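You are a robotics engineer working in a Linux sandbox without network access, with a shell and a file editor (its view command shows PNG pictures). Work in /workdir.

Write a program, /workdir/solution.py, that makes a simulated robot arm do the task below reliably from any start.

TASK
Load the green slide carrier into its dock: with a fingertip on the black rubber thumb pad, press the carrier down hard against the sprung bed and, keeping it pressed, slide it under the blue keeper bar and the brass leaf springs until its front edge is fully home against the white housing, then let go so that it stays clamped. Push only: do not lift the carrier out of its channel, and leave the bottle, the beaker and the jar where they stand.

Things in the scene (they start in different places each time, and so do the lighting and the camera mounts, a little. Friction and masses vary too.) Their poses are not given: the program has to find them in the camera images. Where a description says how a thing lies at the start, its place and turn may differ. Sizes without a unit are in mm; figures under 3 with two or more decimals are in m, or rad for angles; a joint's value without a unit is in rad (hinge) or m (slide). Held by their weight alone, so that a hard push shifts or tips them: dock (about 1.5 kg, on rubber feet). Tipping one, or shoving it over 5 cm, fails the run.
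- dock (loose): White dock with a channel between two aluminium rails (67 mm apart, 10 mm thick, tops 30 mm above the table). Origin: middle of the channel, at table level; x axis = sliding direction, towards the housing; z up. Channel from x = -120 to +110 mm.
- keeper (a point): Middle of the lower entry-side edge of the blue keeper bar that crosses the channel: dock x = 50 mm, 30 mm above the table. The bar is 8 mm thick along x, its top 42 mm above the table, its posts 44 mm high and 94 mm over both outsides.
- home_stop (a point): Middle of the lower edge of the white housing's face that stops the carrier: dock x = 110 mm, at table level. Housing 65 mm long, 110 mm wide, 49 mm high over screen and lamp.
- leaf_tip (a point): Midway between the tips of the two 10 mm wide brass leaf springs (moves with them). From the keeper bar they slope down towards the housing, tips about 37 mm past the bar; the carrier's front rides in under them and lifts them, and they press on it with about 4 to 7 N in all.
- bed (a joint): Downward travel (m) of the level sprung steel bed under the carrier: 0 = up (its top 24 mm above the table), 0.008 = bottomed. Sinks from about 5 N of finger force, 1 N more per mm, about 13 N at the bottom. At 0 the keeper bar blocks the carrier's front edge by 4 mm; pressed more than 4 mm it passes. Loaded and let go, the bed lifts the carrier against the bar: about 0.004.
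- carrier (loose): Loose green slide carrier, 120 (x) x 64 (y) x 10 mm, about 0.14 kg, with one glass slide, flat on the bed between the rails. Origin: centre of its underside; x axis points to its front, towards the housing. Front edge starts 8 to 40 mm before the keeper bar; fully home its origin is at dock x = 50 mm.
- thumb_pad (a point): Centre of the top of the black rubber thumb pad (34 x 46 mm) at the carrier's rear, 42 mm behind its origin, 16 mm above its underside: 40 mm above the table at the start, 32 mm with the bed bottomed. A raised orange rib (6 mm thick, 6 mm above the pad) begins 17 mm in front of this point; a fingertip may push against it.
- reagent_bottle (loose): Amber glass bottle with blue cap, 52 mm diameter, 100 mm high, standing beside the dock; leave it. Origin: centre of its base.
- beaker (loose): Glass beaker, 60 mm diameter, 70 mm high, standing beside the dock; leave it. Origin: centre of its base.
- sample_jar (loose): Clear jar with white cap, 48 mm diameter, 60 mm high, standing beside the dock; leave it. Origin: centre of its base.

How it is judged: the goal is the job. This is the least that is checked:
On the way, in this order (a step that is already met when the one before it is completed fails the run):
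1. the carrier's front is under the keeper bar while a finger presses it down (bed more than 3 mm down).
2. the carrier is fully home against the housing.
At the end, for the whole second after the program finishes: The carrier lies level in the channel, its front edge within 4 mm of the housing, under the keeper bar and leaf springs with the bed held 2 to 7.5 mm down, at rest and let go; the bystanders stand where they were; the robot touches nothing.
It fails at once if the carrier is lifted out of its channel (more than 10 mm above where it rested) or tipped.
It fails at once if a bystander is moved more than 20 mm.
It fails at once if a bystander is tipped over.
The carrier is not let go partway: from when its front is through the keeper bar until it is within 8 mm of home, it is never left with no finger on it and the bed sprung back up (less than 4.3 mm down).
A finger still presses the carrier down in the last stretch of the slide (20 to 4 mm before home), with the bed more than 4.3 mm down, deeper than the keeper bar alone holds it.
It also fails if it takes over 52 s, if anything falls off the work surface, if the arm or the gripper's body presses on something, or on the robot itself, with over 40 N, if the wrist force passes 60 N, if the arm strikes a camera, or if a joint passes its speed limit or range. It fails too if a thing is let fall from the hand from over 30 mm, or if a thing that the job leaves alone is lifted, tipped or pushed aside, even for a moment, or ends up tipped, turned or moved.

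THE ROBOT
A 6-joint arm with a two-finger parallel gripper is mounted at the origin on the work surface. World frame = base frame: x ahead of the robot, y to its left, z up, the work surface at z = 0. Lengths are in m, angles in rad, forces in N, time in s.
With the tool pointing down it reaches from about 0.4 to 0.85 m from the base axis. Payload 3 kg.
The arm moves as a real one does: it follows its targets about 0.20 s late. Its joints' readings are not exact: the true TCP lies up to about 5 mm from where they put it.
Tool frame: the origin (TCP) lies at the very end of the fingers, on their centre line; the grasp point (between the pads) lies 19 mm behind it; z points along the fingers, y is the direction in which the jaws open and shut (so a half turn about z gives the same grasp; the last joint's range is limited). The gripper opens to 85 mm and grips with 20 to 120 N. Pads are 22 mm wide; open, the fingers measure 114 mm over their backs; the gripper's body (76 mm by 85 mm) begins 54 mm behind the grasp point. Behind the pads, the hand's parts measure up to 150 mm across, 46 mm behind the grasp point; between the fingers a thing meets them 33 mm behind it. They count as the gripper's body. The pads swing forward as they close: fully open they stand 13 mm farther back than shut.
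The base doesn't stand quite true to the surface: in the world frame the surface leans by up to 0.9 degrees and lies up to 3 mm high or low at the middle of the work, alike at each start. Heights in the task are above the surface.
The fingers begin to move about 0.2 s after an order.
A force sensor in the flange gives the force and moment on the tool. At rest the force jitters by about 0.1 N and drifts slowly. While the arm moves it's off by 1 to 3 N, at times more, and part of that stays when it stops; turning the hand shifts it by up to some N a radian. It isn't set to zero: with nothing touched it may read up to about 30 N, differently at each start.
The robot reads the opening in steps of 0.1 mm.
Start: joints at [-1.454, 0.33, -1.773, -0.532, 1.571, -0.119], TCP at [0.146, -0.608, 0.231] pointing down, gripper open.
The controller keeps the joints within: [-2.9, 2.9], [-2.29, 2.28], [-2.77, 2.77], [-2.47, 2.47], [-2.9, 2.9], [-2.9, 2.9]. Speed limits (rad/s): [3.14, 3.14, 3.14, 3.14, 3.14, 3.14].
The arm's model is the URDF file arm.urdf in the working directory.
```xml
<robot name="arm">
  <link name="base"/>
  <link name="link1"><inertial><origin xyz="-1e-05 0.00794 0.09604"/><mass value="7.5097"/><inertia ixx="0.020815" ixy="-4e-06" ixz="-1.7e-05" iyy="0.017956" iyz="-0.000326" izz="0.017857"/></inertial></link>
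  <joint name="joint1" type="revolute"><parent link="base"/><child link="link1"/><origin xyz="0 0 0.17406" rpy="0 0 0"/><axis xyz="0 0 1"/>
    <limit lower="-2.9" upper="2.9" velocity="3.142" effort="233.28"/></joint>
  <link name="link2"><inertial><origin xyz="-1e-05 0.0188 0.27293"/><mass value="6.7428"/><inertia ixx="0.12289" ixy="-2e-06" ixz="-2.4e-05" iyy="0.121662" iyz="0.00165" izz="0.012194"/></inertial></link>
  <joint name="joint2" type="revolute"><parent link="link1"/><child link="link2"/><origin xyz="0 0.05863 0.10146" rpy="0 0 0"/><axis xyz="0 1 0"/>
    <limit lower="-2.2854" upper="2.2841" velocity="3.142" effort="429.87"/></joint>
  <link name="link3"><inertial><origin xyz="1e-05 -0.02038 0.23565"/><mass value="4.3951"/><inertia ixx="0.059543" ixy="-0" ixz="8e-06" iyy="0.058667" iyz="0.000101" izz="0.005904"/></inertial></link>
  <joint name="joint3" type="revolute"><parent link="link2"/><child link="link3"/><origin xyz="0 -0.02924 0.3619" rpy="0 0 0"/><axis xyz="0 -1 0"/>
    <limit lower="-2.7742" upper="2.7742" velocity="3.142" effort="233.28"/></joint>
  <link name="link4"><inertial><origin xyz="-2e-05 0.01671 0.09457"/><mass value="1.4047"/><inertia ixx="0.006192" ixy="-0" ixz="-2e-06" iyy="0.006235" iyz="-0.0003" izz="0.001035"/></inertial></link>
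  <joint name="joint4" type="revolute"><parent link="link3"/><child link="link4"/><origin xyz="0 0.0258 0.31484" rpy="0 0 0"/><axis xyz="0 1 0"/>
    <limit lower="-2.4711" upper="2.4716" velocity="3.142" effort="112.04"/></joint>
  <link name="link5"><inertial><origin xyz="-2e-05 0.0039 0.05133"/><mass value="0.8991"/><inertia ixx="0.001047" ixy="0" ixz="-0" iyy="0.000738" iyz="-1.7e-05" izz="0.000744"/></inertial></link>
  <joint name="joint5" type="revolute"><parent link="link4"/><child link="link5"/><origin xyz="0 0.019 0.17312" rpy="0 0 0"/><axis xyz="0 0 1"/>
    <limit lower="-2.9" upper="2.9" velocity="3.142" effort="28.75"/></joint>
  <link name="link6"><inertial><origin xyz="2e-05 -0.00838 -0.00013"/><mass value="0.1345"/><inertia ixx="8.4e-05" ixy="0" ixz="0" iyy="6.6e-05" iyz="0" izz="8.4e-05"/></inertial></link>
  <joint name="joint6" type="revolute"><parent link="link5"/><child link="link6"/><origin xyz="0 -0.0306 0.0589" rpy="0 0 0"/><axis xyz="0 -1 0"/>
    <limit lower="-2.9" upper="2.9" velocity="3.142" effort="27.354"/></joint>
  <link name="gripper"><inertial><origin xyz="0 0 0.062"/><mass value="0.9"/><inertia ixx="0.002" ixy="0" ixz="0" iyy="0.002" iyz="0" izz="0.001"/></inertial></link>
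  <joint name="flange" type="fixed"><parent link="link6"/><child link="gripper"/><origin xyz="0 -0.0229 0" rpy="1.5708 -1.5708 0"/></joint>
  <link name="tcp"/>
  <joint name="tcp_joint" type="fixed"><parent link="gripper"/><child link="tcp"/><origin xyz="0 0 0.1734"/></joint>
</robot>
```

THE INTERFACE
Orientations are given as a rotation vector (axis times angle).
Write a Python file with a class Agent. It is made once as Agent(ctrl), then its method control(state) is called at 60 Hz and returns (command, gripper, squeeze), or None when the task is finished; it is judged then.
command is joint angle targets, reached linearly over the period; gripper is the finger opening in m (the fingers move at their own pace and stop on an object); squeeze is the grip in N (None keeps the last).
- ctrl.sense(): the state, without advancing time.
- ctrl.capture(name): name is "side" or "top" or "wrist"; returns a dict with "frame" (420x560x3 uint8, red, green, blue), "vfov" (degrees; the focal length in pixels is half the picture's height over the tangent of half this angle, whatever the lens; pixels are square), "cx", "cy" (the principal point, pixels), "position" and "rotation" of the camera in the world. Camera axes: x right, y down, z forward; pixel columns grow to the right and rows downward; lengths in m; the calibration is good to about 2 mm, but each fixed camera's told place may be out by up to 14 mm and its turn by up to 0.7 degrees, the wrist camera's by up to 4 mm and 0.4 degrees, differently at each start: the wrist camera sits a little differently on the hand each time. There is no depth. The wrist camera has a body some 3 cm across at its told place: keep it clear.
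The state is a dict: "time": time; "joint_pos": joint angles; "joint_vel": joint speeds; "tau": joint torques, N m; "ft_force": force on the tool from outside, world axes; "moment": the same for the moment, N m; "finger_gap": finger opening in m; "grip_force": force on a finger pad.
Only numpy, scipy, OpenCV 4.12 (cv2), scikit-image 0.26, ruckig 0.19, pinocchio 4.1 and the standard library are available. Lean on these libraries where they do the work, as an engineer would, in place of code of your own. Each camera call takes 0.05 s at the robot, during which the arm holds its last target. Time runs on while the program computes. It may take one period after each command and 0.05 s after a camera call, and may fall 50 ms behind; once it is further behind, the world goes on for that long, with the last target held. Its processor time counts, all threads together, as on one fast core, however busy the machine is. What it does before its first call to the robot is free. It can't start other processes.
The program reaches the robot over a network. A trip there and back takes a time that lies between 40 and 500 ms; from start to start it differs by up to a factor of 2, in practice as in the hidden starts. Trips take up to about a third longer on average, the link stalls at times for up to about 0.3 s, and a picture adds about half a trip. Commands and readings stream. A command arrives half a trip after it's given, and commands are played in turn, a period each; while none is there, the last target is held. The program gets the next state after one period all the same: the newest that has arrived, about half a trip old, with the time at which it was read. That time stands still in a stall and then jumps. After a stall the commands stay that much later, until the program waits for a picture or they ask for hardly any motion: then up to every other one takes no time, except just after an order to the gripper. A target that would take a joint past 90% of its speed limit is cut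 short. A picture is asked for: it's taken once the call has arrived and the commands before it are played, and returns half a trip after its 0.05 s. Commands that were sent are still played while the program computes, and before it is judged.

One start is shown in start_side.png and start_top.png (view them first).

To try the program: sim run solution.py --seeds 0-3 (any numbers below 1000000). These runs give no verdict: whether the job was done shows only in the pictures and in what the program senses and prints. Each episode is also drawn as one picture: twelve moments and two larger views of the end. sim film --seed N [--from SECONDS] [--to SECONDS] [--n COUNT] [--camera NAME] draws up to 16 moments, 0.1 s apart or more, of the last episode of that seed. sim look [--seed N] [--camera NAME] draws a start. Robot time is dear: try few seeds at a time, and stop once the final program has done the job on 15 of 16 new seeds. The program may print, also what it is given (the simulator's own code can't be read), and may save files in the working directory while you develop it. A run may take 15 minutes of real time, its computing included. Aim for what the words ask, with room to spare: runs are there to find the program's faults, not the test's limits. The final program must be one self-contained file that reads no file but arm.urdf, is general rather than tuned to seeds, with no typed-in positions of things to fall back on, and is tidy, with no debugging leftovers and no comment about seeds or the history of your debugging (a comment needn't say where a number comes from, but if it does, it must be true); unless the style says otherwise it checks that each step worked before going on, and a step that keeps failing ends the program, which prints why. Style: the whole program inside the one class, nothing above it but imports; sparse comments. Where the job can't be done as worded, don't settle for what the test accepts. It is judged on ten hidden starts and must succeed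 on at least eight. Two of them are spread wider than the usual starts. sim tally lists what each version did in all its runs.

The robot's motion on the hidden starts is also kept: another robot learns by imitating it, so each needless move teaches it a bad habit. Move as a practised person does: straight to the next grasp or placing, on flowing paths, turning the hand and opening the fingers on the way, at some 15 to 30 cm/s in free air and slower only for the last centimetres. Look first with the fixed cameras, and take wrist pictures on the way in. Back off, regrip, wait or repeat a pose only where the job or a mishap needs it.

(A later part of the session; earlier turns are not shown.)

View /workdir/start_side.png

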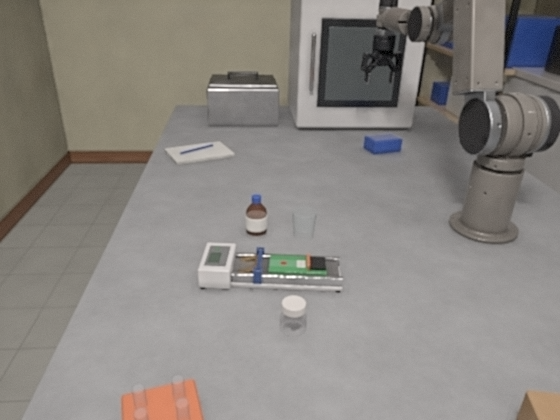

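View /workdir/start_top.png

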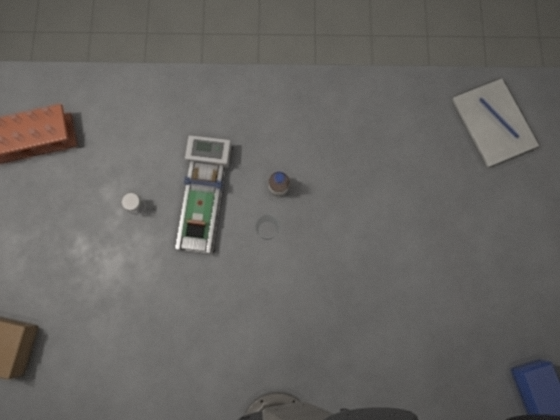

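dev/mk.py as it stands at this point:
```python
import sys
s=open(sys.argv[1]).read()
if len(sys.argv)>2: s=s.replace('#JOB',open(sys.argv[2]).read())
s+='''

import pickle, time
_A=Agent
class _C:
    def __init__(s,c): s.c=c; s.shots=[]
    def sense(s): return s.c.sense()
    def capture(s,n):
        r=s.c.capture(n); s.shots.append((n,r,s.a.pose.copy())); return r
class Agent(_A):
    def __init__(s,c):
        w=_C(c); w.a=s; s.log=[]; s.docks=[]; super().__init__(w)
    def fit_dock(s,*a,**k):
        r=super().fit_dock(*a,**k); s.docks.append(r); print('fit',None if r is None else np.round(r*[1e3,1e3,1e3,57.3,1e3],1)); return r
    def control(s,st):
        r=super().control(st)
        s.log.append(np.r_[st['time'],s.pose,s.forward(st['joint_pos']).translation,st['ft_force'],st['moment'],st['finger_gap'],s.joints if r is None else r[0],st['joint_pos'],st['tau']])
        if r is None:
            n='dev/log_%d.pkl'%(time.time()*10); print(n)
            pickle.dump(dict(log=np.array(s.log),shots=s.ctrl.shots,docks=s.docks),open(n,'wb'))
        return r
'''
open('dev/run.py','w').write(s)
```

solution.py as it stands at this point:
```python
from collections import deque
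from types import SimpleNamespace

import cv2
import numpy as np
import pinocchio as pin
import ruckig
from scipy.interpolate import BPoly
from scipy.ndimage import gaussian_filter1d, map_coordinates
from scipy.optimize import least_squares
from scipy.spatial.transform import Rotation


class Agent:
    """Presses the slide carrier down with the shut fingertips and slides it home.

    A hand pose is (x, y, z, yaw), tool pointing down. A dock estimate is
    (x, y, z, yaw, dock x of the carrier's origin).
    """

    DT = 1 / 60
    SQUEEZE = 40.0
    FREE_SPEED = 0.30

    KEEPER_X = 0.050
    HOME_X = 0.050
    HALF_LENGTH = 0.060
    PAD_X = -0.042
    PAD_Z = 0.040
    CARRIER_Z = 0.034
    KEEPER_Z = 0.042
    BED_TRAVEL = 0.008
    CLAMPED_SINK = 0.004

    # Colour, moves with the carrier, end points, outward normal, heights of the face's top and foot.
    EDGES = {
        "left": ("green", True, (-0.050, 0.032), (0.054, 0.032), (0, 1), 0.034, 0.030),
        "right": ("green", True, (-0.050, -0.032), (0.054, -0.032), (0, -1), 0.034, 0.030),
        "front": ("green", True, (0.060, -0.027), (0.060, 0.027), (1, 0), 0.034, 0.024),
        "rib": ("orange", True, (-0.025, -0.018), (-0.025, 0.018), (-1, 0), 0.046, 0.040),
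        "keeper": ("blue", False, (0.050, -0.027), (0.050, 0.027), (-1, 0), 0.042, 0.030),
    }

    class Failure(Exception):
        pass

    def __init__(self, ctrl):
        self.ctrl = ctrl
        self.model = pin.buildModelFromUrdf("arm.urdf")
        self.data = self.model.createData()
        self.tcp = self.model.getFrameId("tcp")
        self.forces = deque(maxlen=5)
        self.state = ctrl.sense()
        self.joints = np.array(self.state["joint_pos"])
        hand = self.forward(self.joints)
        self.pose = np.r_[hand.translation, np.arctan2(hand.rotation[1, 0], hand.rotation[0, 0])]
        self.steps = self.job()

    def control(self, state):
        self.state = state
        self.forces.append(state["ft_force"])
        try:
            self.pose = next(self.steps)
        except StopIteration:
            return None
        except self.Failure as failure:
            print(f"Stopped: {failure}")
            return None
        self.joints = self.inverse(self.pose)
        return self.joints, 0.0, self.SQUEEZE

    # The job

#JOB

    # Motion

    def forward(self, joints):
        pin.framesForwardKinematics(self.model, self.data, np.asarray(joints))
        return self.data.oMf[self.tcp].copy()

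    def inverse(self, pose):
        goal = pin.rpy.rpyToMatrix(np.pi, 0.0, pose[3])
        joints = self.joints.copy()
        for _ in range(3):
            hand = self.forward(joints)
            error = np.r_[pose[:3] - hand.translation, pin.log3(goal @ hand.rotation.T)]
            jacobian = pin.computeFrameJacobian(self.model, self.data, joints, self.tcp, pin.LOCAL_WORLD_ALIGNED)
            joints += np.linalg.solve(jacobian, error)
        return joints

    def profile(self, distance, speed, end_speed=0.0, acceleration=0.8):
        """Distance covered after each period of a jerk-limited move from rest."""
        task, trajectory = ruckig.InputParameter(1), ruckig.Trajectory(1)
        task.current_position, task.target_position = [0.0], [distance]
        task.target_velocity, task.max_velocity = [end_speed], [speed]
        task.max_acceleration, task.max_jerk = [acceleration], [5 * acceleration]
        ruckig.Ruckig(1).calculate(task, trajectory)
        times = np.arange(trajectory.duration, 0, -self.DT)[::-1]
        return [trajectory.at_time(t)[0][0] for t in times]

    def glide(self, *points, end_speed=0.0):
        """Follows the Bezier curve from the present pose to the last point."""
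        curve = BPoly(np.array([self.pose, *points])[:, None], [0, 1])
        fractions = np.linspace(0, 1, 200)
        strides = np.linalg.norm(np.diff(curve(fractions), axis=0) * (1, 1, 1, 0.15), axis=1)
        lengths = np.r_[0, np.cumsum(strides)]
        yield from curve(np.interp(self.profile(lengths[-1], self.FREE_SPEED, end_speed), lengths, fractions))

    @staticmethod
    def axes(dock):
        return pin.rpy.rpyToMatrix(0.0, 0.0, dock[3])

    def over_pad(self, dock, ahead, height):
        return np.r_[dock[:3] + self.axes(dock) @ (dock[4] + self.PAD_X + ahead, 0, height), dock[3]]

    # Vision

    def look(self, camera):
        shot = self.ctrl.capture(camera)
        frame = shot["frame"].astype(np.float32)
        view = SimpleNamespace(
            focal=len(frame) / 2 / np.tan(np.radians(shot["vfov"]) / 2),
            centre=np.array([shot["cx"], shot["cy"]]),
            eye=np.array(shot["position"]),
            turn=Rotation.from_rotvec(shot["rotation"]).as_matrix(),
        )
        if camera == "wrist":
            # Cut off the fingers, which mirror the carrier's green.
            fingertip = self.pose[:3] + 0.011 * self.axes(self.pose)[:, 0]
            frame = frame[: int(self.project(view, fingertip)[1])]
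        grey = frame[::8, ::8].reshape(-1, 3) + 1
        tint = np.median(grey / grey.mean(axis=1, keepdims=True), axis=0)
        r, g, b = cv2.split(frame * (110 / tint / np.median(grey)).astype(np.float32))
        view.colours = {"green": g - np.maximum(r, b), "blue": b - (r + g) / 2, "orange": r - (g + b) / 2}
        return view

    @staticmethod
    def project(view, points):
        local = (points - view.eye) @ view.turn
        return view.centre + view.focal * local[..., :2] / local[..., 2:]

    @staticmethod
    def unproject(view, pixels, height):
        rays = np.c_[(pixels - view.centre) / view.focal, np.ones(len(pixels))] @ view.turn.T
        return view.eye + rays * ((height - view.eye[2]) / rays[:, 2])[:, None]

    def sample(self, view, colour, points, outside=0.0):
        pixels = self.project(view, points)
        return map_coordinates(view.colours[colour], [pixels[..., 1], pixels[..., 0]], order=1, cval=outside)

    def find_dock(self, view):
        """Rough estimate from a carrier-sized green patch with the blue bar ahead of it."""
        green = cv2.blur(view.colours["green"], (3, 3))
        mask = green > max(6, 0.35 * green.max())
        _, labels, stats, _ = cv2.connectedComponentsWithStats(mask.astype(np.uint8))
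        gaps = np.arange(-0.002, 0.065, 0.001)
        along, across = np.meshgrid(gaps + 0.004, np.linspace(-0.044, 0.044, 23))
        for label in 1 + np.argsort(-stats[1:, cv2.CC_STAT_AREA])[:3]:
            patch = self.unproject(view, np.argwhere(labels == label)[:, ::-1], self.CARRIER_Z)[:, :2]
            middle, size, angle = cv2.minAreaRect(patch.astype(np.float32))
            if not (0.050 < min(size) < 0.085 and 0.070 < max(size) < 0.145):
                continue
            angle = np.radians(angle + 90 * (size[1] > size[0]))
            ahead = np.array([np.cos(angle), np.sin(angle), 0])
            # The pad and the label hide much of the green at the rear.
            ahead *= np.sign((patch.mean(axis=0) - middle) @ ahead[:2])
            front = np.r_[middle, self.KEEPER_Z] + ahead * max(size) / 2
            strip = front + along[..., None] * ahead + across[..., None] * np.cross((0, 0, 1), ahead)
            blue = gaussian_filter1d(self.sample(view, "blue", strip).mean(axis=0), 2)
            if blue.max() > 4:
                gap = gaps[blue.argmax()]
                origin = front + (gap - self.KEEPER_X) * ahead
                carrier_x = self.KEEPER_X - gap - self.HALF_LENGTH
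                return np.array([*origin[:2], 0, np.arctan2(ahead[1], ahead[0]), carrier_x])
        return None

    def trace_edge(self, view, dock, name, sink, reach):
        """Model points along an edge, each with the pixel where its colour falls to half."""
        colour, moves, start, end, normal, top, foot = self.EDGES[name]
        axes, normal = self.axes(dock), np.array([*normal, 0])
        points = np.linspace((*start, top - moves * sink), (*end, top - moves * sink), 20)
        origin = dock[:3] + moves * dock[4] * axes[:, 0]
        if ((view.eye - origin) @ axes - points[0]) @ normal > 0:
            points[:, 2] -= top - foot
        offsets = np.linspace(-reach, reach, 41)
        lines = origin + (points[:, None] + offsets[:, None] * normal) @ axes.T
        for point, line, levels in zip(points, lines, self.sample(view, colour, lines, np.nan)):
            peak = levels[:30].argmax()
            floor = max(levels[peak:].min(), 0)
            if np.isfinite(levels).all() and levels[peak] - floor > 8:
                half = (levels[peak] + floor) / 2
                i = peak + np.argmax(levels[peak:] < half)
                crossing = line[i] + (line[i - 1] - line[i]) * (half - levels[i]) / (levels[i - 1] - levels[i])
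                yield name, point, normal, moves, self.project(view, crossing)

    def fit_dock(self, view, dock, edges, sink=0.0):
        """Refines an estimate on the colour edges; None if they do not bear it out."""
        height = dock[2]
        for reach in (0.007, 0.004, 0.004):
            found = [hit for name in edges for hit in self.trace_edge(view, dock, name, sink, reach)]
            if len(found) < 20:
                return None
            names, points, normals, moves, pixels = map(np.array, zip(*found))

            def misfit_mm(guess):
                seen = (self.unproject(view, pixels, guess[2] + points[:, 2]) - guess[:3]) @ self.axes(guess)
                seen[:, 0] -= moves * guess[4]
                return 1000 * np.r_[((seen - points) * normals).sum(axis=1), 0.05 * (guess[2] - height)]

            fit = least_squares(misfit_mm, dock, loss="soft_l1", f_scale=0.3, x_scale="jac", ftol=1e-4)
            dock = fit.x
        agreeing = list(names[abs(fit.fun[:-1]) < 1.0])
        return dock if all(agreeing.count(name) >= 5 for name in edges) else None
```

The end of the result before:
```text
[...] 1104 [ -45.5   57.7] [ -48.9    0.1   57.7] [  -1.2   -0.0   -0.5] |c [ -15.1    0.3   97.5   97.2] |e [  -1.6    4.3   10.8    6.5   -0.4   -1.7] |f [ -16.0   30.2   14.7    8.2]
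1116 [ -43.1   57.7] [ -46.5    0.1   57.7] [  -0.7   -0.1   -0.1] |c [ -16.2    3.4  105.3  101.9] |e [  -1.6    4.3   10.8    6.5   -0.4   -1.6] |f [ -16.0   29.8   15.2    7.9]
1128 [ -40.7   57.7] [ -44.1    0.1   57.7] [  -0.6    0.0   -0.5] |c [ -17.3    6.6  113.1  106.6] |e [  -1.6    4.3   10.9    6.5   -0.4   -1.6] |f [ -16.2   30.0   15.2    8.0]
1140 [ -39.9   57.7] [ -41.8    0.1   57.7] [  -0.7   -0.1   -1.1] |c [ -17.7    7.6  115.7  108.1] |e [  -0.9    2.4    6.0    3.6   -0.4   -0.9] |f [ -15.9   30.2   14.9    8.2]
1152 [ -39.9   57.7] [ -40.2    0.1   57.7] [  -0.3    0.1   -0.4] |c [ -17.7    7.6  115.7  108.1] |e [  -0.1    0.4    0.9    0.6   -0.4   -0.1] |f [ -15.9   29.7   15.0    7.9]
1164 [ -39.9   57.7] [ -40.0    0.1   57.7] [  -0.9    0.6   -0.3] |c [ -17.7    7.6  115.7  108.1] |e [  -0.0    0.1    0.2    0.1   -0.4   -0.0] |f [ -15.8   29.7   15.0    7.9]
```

```bash
cd /workdir; python - <<'E'
import pickle,numpy as np, pinocchio as pin
np.set_printoptions(precision=2,suppress=True,linewidth=220)
m=pin.buildModelFromUrdf('arm.urdf'); D=m.createData(); fid=m.getFrameId('tcp')
for f,idx in [('dev/log_17992137437.pkl',[408,700,930]),('dev/log_17992137443.pkl',[418,712,935])]:
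    L=pickle.load(open(f,'rb'))['log']; qc,q,tau=L[:,15:21],L[:,21:27],L[:,27:33]
    T=np.array([np.mean([tau[k]-pin.computeGeneralizedGravity(m,D,q[k]) for k in range(i-4,i+4)],0) for i in idx]); E=np.array([(qc-q)[i-4:i+4].mean(0) for i in idx])
    print(T,E*1e3,sep='\n'); print('Kp',np.diff(T,axis=0)/np.diff(E,axis=0))
    print('fr6',[(tau[i,4:]).round(2) for i in range(300,1160,60)])
E
```

```text
[[-15.78  32.45  -7.91  -4.51  -0.06  -1.31]
 [ 12.4   31.79  14.9    8.97  -0.06   1.29]
 [-15.28  -0.86 -20.43  -3.44  -0.05  -1.52]]
[[ 0.01  0.69  1.4   1.99 -0.08  0.01]
 [ 8.44  0.43  8.42 10.48 -0.27  6.53]
 [ 0.66 -4.85 -2.49  2.73  0.37 -0.54]]
Kp [[3343.32 2572.91 3251.43 1588.22  -15.52  398.8 ]
 [3556.54 6188.53 3239.8  1602.36   11.47  397.98]]
fr6 [array([-0.04, -1.32]), array([-0.08, -1.32]), array([-0.08, -1.31]), array([-0.06, -0.31]), array([-0.05,  0.86]), array([-0.03,  1.42]), array([-0.07,  1.47]), array([-0.05,  1.3 ]), array([-0.08,  0.41]), array([-0.05, -0.68]), array([-0.05, -1.36]), array([-0.05, -1.51]), array([-0.1 , -0.45]), array([-0.13,  1.39]), array([-0.08,  1.53])]
[[ 14.9   33.56 -14.13  -5.82  -0.07  -1.52]
 [-12.11  33.83  15.98   8.2    0.29  -1.3 ]
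 [ 13.79 -17.67 -24.26  -2.02   0.29   1.51]]
[[-0.02  0.88  0.38  0.84 -0.09 -0.27]
 [-7.61  0.6   9.5   9.84  1.23  0.3 ]
 [-0.33 -7.76 -2.96  3.6   0.7   7.34]]
Kp [[3562.71 -988.84 3301.91 1558.9   270.74  399.52]
 [3561.17 6159.56 3230.12 1640.55  -11.2   399.05]]
fr6 [array([-0.04, -0.87]), array([-0.04, -1.49]), array([-0.09, -1.52]), array([-0.04, -1.58]), array([ 0.27, -1.67]), array([ 0.3 , -1.62]), array([ 0.28, -1.68]), array([ 0.28, -1.31]), array([0.29, 0.22]), array([0.29, 1.27]), array([0.32, 1.38]), array([0.28, 1.52]), array([1.36, 1.32]), array([ 1.11, -1.34]), array([ 0.57, -1.35])]
```

```bash
cd /workdir; cat > dev/job.txt <<'E'
    def job(self):
        dock = self.survey()
        yield from self.travel(self.over_pad(dock, 0.025, self.LOOK_HEIGHT))
        dock = yield from self.inspect(self.measure_start)
        for _ in range(self.TRIES):
            try:
                yield from self.press(dock)
                yield from self.slide(dock)
            except self.Failure as failure:
                print(f"Letting go: {failure}")
            yield from self.release(dock)
            dock = yield from self.inspect(lambda view: self.measure_again(view, dock))
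            short = self.HOME_X - dock[4]
            if short < self.HOME_TOLERANCE:
                print("The carrier is home and clamped.")
                return
        raise self.Failure(f"the carrier is still {1000 * short:.0f} mm short of home after {self.TRIES} tries")

    def survey(self):
        for camera in ("top", "side") * 2:
            dock = self.find_dock(self.look(camera))
            if dock is not None:
                return dock
        raise self.Failure("the fixed cameras do not show the carrier in its dock")

    def inspect(self, measure):
        """Measures the dock with the wrist camera, shifting the viewpoint if that fails."""
        for shift in (None, (0.020, 0.015, 0.030), (-0.040, -0.030, 0.020)):
            if shift is not None:
                yield from self.glide(self.pose + np.r_[self.axes(self.pose) @ shift, 0])
            dock = measure(self.look("wrist"))
            if dock is not None:
                return dock
        raise self.Failure("the wrist camera cannot make out the carrier and the keeper bar")

    def press(self, dock):
        """Lands on the pad and takes the bed to the end of its travel."""
        sink = self.sink(dock)
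        pad = self.PAD_Z - sink
        halfway = (self.pose[2] - dock[2] + pad) / 2
        column = [self.over_pad(dock, self.AIM, height) for height in (halfway + 0.02, halfway, pad + 0.008)]
        yield from self.glide(*column, end_speed=self.PRESS_SPEED)

        stroke = self.BED_TRAVEL - sink - 0.0003
        pad += dock[2]
        touch, speed = None, self.PRESS_SPEED
        for _ in range(round(6 / self.DT)):
            position, force = self.feel(dock)
            if touch is None or position[2] > pad + 0.009:
                self.force_zero = np.mean(self.forces, axis=0)
                touch = position
            elif force[2] < self.TOUCH_FORCE:
                touch = position
            depth = touch[2] - position[2]
            if force[2] > 7 and depth > 0.55 * stroke:
                if self.pose[2] - (touch[2] - stroke) < 0.0004:
                    return
            elif force[2] > self.FORCE_LIMIT:
                raise self.Failure("the fingertips met something that does not give")
            if touch[2] < pad - 0.012:
                break
            # Readings come late, so stay within the bed's stroke of the last height known to be free.
            floor = touch[2] - stroke
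            if force[2] < self.TOUCH_FORCE:
                floor = min(floor, pad + 0.004 - stroke)
            speed = np.clip(12 * (self.pose[2] - floor), 0, min(self.PRESS_SPEED, speed + 0.1 * self.DT))
            yield self.pose - (0, 0, speed * self.DT, 0)
        raise self.Failure("the bed did not go down under the fingertips")

    def slide(self, dock):
        """Slides the pressed carrier the measured distance, then creeps on until the housing is felt."""
        self.start_friction_offset()
        distance = self.HOME_X - dock[4]
        start = self.feel(dock)[0][0]
        plan = self.profile(distance, self.SLIDE_SPEED, self.CREEP_SPEED, acceleration=0.1)
        creep = np.arange(distance, distance + self.MAX_SLIP, self.CREEP_SPEED * self.DT)
        drags = []
        for step in np.diff(np.r_[0, plan, creep]):
            position, force = self.feel(dock)
            left = distance - (position[0] - start)
            if np.linalg.norm(force) > self.FORCE_LIMIT:
                raise self.Failure("the carrier jammed")
            if left > 0.002 or len(drags) < 5:
                drags.append((left, -force[0], force[2]))
            else:
                _, drag, load = np.median([d for d in drags if d[0] < 0.012] or drags, axis=0)
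                if -force[0] > drag + 0.3 * max(force[2] - load, 0) + self.STOP_FORCE:
                    return
            rise = np.clip(self.FORCE_GAIN * (force[2] - self.PRESS_FORCE), -0.0005, 0.002) * self.DT
            yield self.pose + np.r_[self.axes(dock) @ (step, 0, rise), 0]
        raise self.Failure("the housing was not felt")

    def release(self, dock):
        bottom = self.pose.copy()
        for lift in self.profile(dock[2] + self.CHECK_HEIGHT - bottom[2], self.FREE_SPEED, acceleration=0.3):
            self.offset_share = min(self.offset_share, np.interp(lift, (0.004, 0.020), (1, 0)))
            yield bottom + (0, 0, lift, 0)

    def sink(self, dock):
        """How far the keeper bar holds the bed down when nothing presses."""
        return self.CLAMPED_SINK if dock[4] + self.HALF_LENGTH > self.KEEPER_X + 0.002 else 0.0

    def feel(self, dock):
        """Fingertip position and the force on it, both smoothed and in the dock's axes."""
        force = np.mean(self.forces, axis=0) - self.force_zero
        return np.mean(self.positions, axis=0) @ self.axes(dock), force @ self.axes(dock)
E
python - <<'E'
s=open('/workdir/dev/base.py').read()
s=s.replace('#JOB\n',open('/workdir/dev/job.txt').read())
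s=s.replace('''    FREE_SPEED = 0.30
''','''    TRIES = 3

    FREE_SPEED = 0.30
    PRESS_SPEED = 0.018
    SLIDE_SPEED = 0.040
    CREEP_SPEED = 0.002
    LOOK_HEIGHT = 0.19
    CHECK_HEIGHT = 0.11
    INNER_REACH = 0.45
    AIM = -0.002  # from the pad's centre, to land clear of the rib
    MAX_SLIP = 0.014
    HOME_TOLERANCE = 0.003

    TOUCH_FORCE = 3.0
    PRESS_FORCE = 14.0
    STOP_FORCE = 2.5
    FORCE_LIMIT = 45.0
    FORCE_GAIN = 6e-5  # m/s per N

    # Dry friction (N m) and servo stiffness (N m/rad) of the joints.
    FRICTION = np.array([15.5, 28.8, 15.0, 7.8, 0.0, 1.35])
    STIFFNESS = np.array([3560.0, 6180.0, 3240.0, 1610.0, 400.0, 400.0])
''')
s=s.replace('''        self.forces = deque(maxlen=5)
''','''        self.positions = deque(maxlen=5)
        self.forces = deque(maxlen=5)
        self.force_zero = np.zeros(3)
        self.friction = np.zeros(6)
        self.friction_at_start = np.zeros(6)
        self.offset_share = 0.0
''')
s=s.replace('''        self.forces.append(state["ft_force"])
        try:
            self.pose = next(self.steps)
''','''        self.positions.append(self.forward(state["joint_pos"]).translation)
        self.forces.append(state["ft_force"])
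        try:
            self.pose = next(self.steps)
            joints = self.inverse(self.pose)
''')
s=s.replace('''        self.joints = self.inverse(self.pose)
        return self.joints, 0.0, self.SQUEEZE
''','''        command = joints + self.friction_offset(joints - self.joints)
        self.joints = joints
        return command, 0.0, self.SQUEEZE
''')
s=s.replace('''    def inverse(self, pose):''','''    def jacobian(self, joints):
        return pin.computeFrameJacobian(self.model, self.data, joints, self.tcp, pin.LOCAL_WORLD_ALIGNED)

    def inverse(self, pose):''')
s=s.replace('''            jacobian = pin.computeFrameJacobian(self.model, self.data, joints, self.tcp, pin.LOCAL_WORLD_ALIGNED)
            joints += np.linalg.solve(jacobian, error)
        return joints
''','''            joints += np.linalg.solve(self.jacobian(joints), error)
        if (abs(joints) > self.model.upperPositionLimit - 0.03).any() or abs(joints - self.joints).max() > 0.045:
            raise self.Failure("the dock lies out of the arm's reach")
        return joints

    def start_friction_offset(self):
        """Reads from the torques which way each joint's friction acts at present."""
        joints = np.array(self.state["joint_pos"])
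        gravity = pin.computeGeneralizedGravity(self.model, self.data, joints)
        load = self.jacobian(joints)[:3].T @ (np.mean(self.forces, axis=0) - self.force_zero)
        self.friction = np.clip(self.state["tau"] - gravity + load, -self.FRICTION, self.FRICTION)
        self.friction_at_start = self.friction
        self.offset_share = 1.0

    def friction_offset(self, step):
        """In contact the servos act as plain springs, so a joint that reverses sticks unless it is led."""
        self.friction = np.clip(self.friction + self.FRICTION * step / 2.5e-4, -self.FRICTION, self.FRICTION)
        return self.offset_share * (self.friction - self.friction_at_start) / self.STIFFNESS
''')
s=s.replace('''    @staticmethod
    def axes(dock):''','''    def travel(self, goal):
        """Heads straight for the goal, bowing outwards only as far as the base requires."""
        middle = (self.pose + goal) / 2
        middle[:2] *= max(1, 2 * self.INNER_REACH / np.hypot(*middle[:2]) - 1)
        yield from self.glide(middle, goal)

    @staticmethod
    def axes(dock):''')
s=s.replace('''    def trace_edge(''','''    def measure_start(self, view):
        rough = self.find_dock(view)
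        return None if rough is None else self.fit_dock(view, rough, tuple(self.EDGES))

    def measure_again(self, view, dock):
        """Finds the keeper bar and the rib along the known channel, then refines."""
        def peak(colour, start, end):
            x, y = np.meshgrid(np.arange(start, end, 0.001), (-0.018, -0.015, -0.012, 0.012, 0.015, 0.018))
            points = dock[:3] + np.dstack([x, y, np.full_like(x, self.KEEPER_Z)]) @ self.axes(dock).T
            return x[0, gaussian_filter1d(self.sample(view, colour, points).mean(axis=0), 2).argmax()]

        shift = peak("blue", 0.030, 0.100) - 0.004 - self.KEEPER_X
        rib = peak("orange", -0.095, self.KEEPER_X + shift) - shift
        rough = np.r_[dock[:3] + shift * self.axes(dock)[:, 0], dock[3], rib - self.RIB_X]
        return self.fit_dock(view, rough, ("left", "right", "rib", "keeper"))

    def trace_edge(''')
s=s.replace('def fit_dock(self, view, dock, edges, sink=0.0):','def fit_dock(self, view, dock, edges):').replace('        height = dock[2]\n','        height, sink = dock[2], self.sink(dock)\n')
s=s.replace('    PAD_Z = 0.040\n','    PAD_Z = 0.040\n    RIB_X = -0.022\n')
open('/workdir/solution.py','w').write(s)
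E
cat > dev/sumry.py <<'E'
import pickle,sys,numpy as np
np.set_printoptions(precision=1,suppress=True,linewidth=200)
for f in sys.argv[1:]:
    o=pickle.load(open(f,'rb')); L=o['log']; D=[d for d in o['docks'] if d is not None]; d=D[0]; c,s=np.cos(d[3]),np.sin(d[3]); A=np.array([[c,-s,0],[s,c,0],[0,0,1]])
    cmd=(L[:,1:4]-d[:3])@A*1e3; act=(L[:,5:8]-d[:3])@A*1e3
    i0=np.argmax(act[:,2]<49); F=(L[:,8:11]-L[i0-5:i0,8:11].mean(0))@A
    F=np.array([np.convolve(F[:,k],np.ones(5)/5,'same') for k in range(3)]).T
    it=i0+np.argmax(F[i0:,2]>3); x0=act[it,0]; Ld=50-d[4]*1e3; s=act[:,0]-x0; ie=it+np.argmax(np.where(F[it:,2]>4,s[it:],-9))
    sl=np.arange(it,ie); sl=sl[s[sl]>5]; last=sl[(s[sl]>Ld-14)&(s[sl]<Ld-3)]
    print(f[-10:-4],'touch dx,dy,dz',act[it]-[d[4]*1e3-42,0,40],'depth %.1f..%.1f'%(act[it,2]-act[sl,2].max(),act[it,2]-act[sl,2].min()),'Fz %.0f..%.0f'%(F[sl,2].min(),F[sl,2].max()),'lastFz %.0f drag %.1f peak %.1f'%(F[last,2].min(),-np.median(F[last,0]),-F[sl,0].min()),'|Fy| %.1f |y| %.1f'%(abs(F[sl,1]).max(),abs(act[sl,1]).max()),'over %.1f'%(s[ie]-Ld),'dock',(D[-1][:3]-d[:3])@A*1e3,'%.1f'%np.degrees(D[-1][3]-d[3]),'x %.1f'%(D[-1][4]*1e3),'fits',len(o['docks']),'T %.1f'%L[-1,0])
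E
rm dev/log_*; python dev/mk.py solution.py; sim run dev/run.py --seeds 1-4; python dev/sumry.py dev/log_*
```

```text
seed 1: ran (11.79 s)
  peaks (forces smoothed over 0.04 s; joint_speed as a share of its limit): {'wrist_N': 27.26, 'joint_speed': 0.34}
  printed:
    fit [508.4 243.    7.6  23.4 -41.2]
    fit [508.9 242.7   9.   23.1  49.8]
    The carrier is home and clamped.
    dev/log_17992139012.pkl
seed 2: ran (10.51 s)
  peaks (forces smoothed over 0.04 s; joint_speed as a share of its limit): {'wrist_N': 30.7, 'joint_speed': 0.45}
  printed:
    fit [ 471.  -151.     0.5  -21.1  -31.3]
    fit [ 470.6 -151.6    0.7  -21.1   49.9]
    The carrier is home and clamped.
    dev/log_17992139002.pkl
seed 3: ran (11.17 s)
  peaks (forces smoothed over 0.04 s; joint_speed as a share of its limit): {'wrist_N': 38.51, 'joint_speed': 0.42}
  printed:
    fit [ 502.9 -117.5    3.6    4.4  -48.4]
    fit [ 502.6 -118.5    5.     4.4   50.2]
    The carrier is home and clamped.
    dev/log_17992139008.pkl
seed 4: ran (11.17 s)
  peaks (forces smoothed over 0.04 s; joint_speed as a share of its limit): {'wrist_N': 22.5, 'joint_speed': 0.21}
  printed:
    fit [635.7   4.1   1.4 -21.3 -31.9]
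    fit [636.    4.6   2.3 -21.5  49.9]
    The carrier is home and clamped.
    dev/log_17992139001.pkl
seed 1 drawn, picture: /workdir/pics/film_12_1.png
seed 2 drawn, picture: /workdir/pics/film_12_2.png
seed 3 drawn, picture: /workdir/pics/film_12_3.png
seed 4 drawn, picture: /workdir/pics/film_12_4.png
4 run
139001 touch dx,dy,dz [-1.7  0.1  3.3] depth 6.7..7.8 Fz 8..17 lastFz 8 drag 5.2 peak 16.3 |Fy| 3.4 |y| 0.9 over -0.6 dock [0.1 0.6 1. ] -0.2 x 49.9 fits 2 T 9.6
139002 touch dx,dy,dz [-1.7  0.2  0.3] depth 6.9..7.8 Fz 10..23 lastFz 11 drag 6.7 peak 17.6 |Fy| 1.5 |y| 0.5 over -0.3 dock [-0.2 -0.7  0.3] 0.0 x 49.9 fits 2 T 9.1
139008 touch dx,dy,dz [-1.9 -0.  -2.7] depth 6.5..7.3 Fz 11..30 lastFz 15 drag 7.8 peak 24.8 |Fy| 2.0 |y| 0.9 over -0.6 dock [-0.4 -1.1  1.4] -0.1 x 50.2 fits 2 T 9.7
139012 touch dx,dy,dz [-1.8  0.  -1.7] depth 6.7..7.0 Fz 11..23 lastFz 13 drag 5.7 peak 15.2 |Fy| 1.4 |y| 0.8 over -0.0 dock [ 0.3 -0.5  1.4] -0.4 x 49.8 fits 2 T 10.3
```

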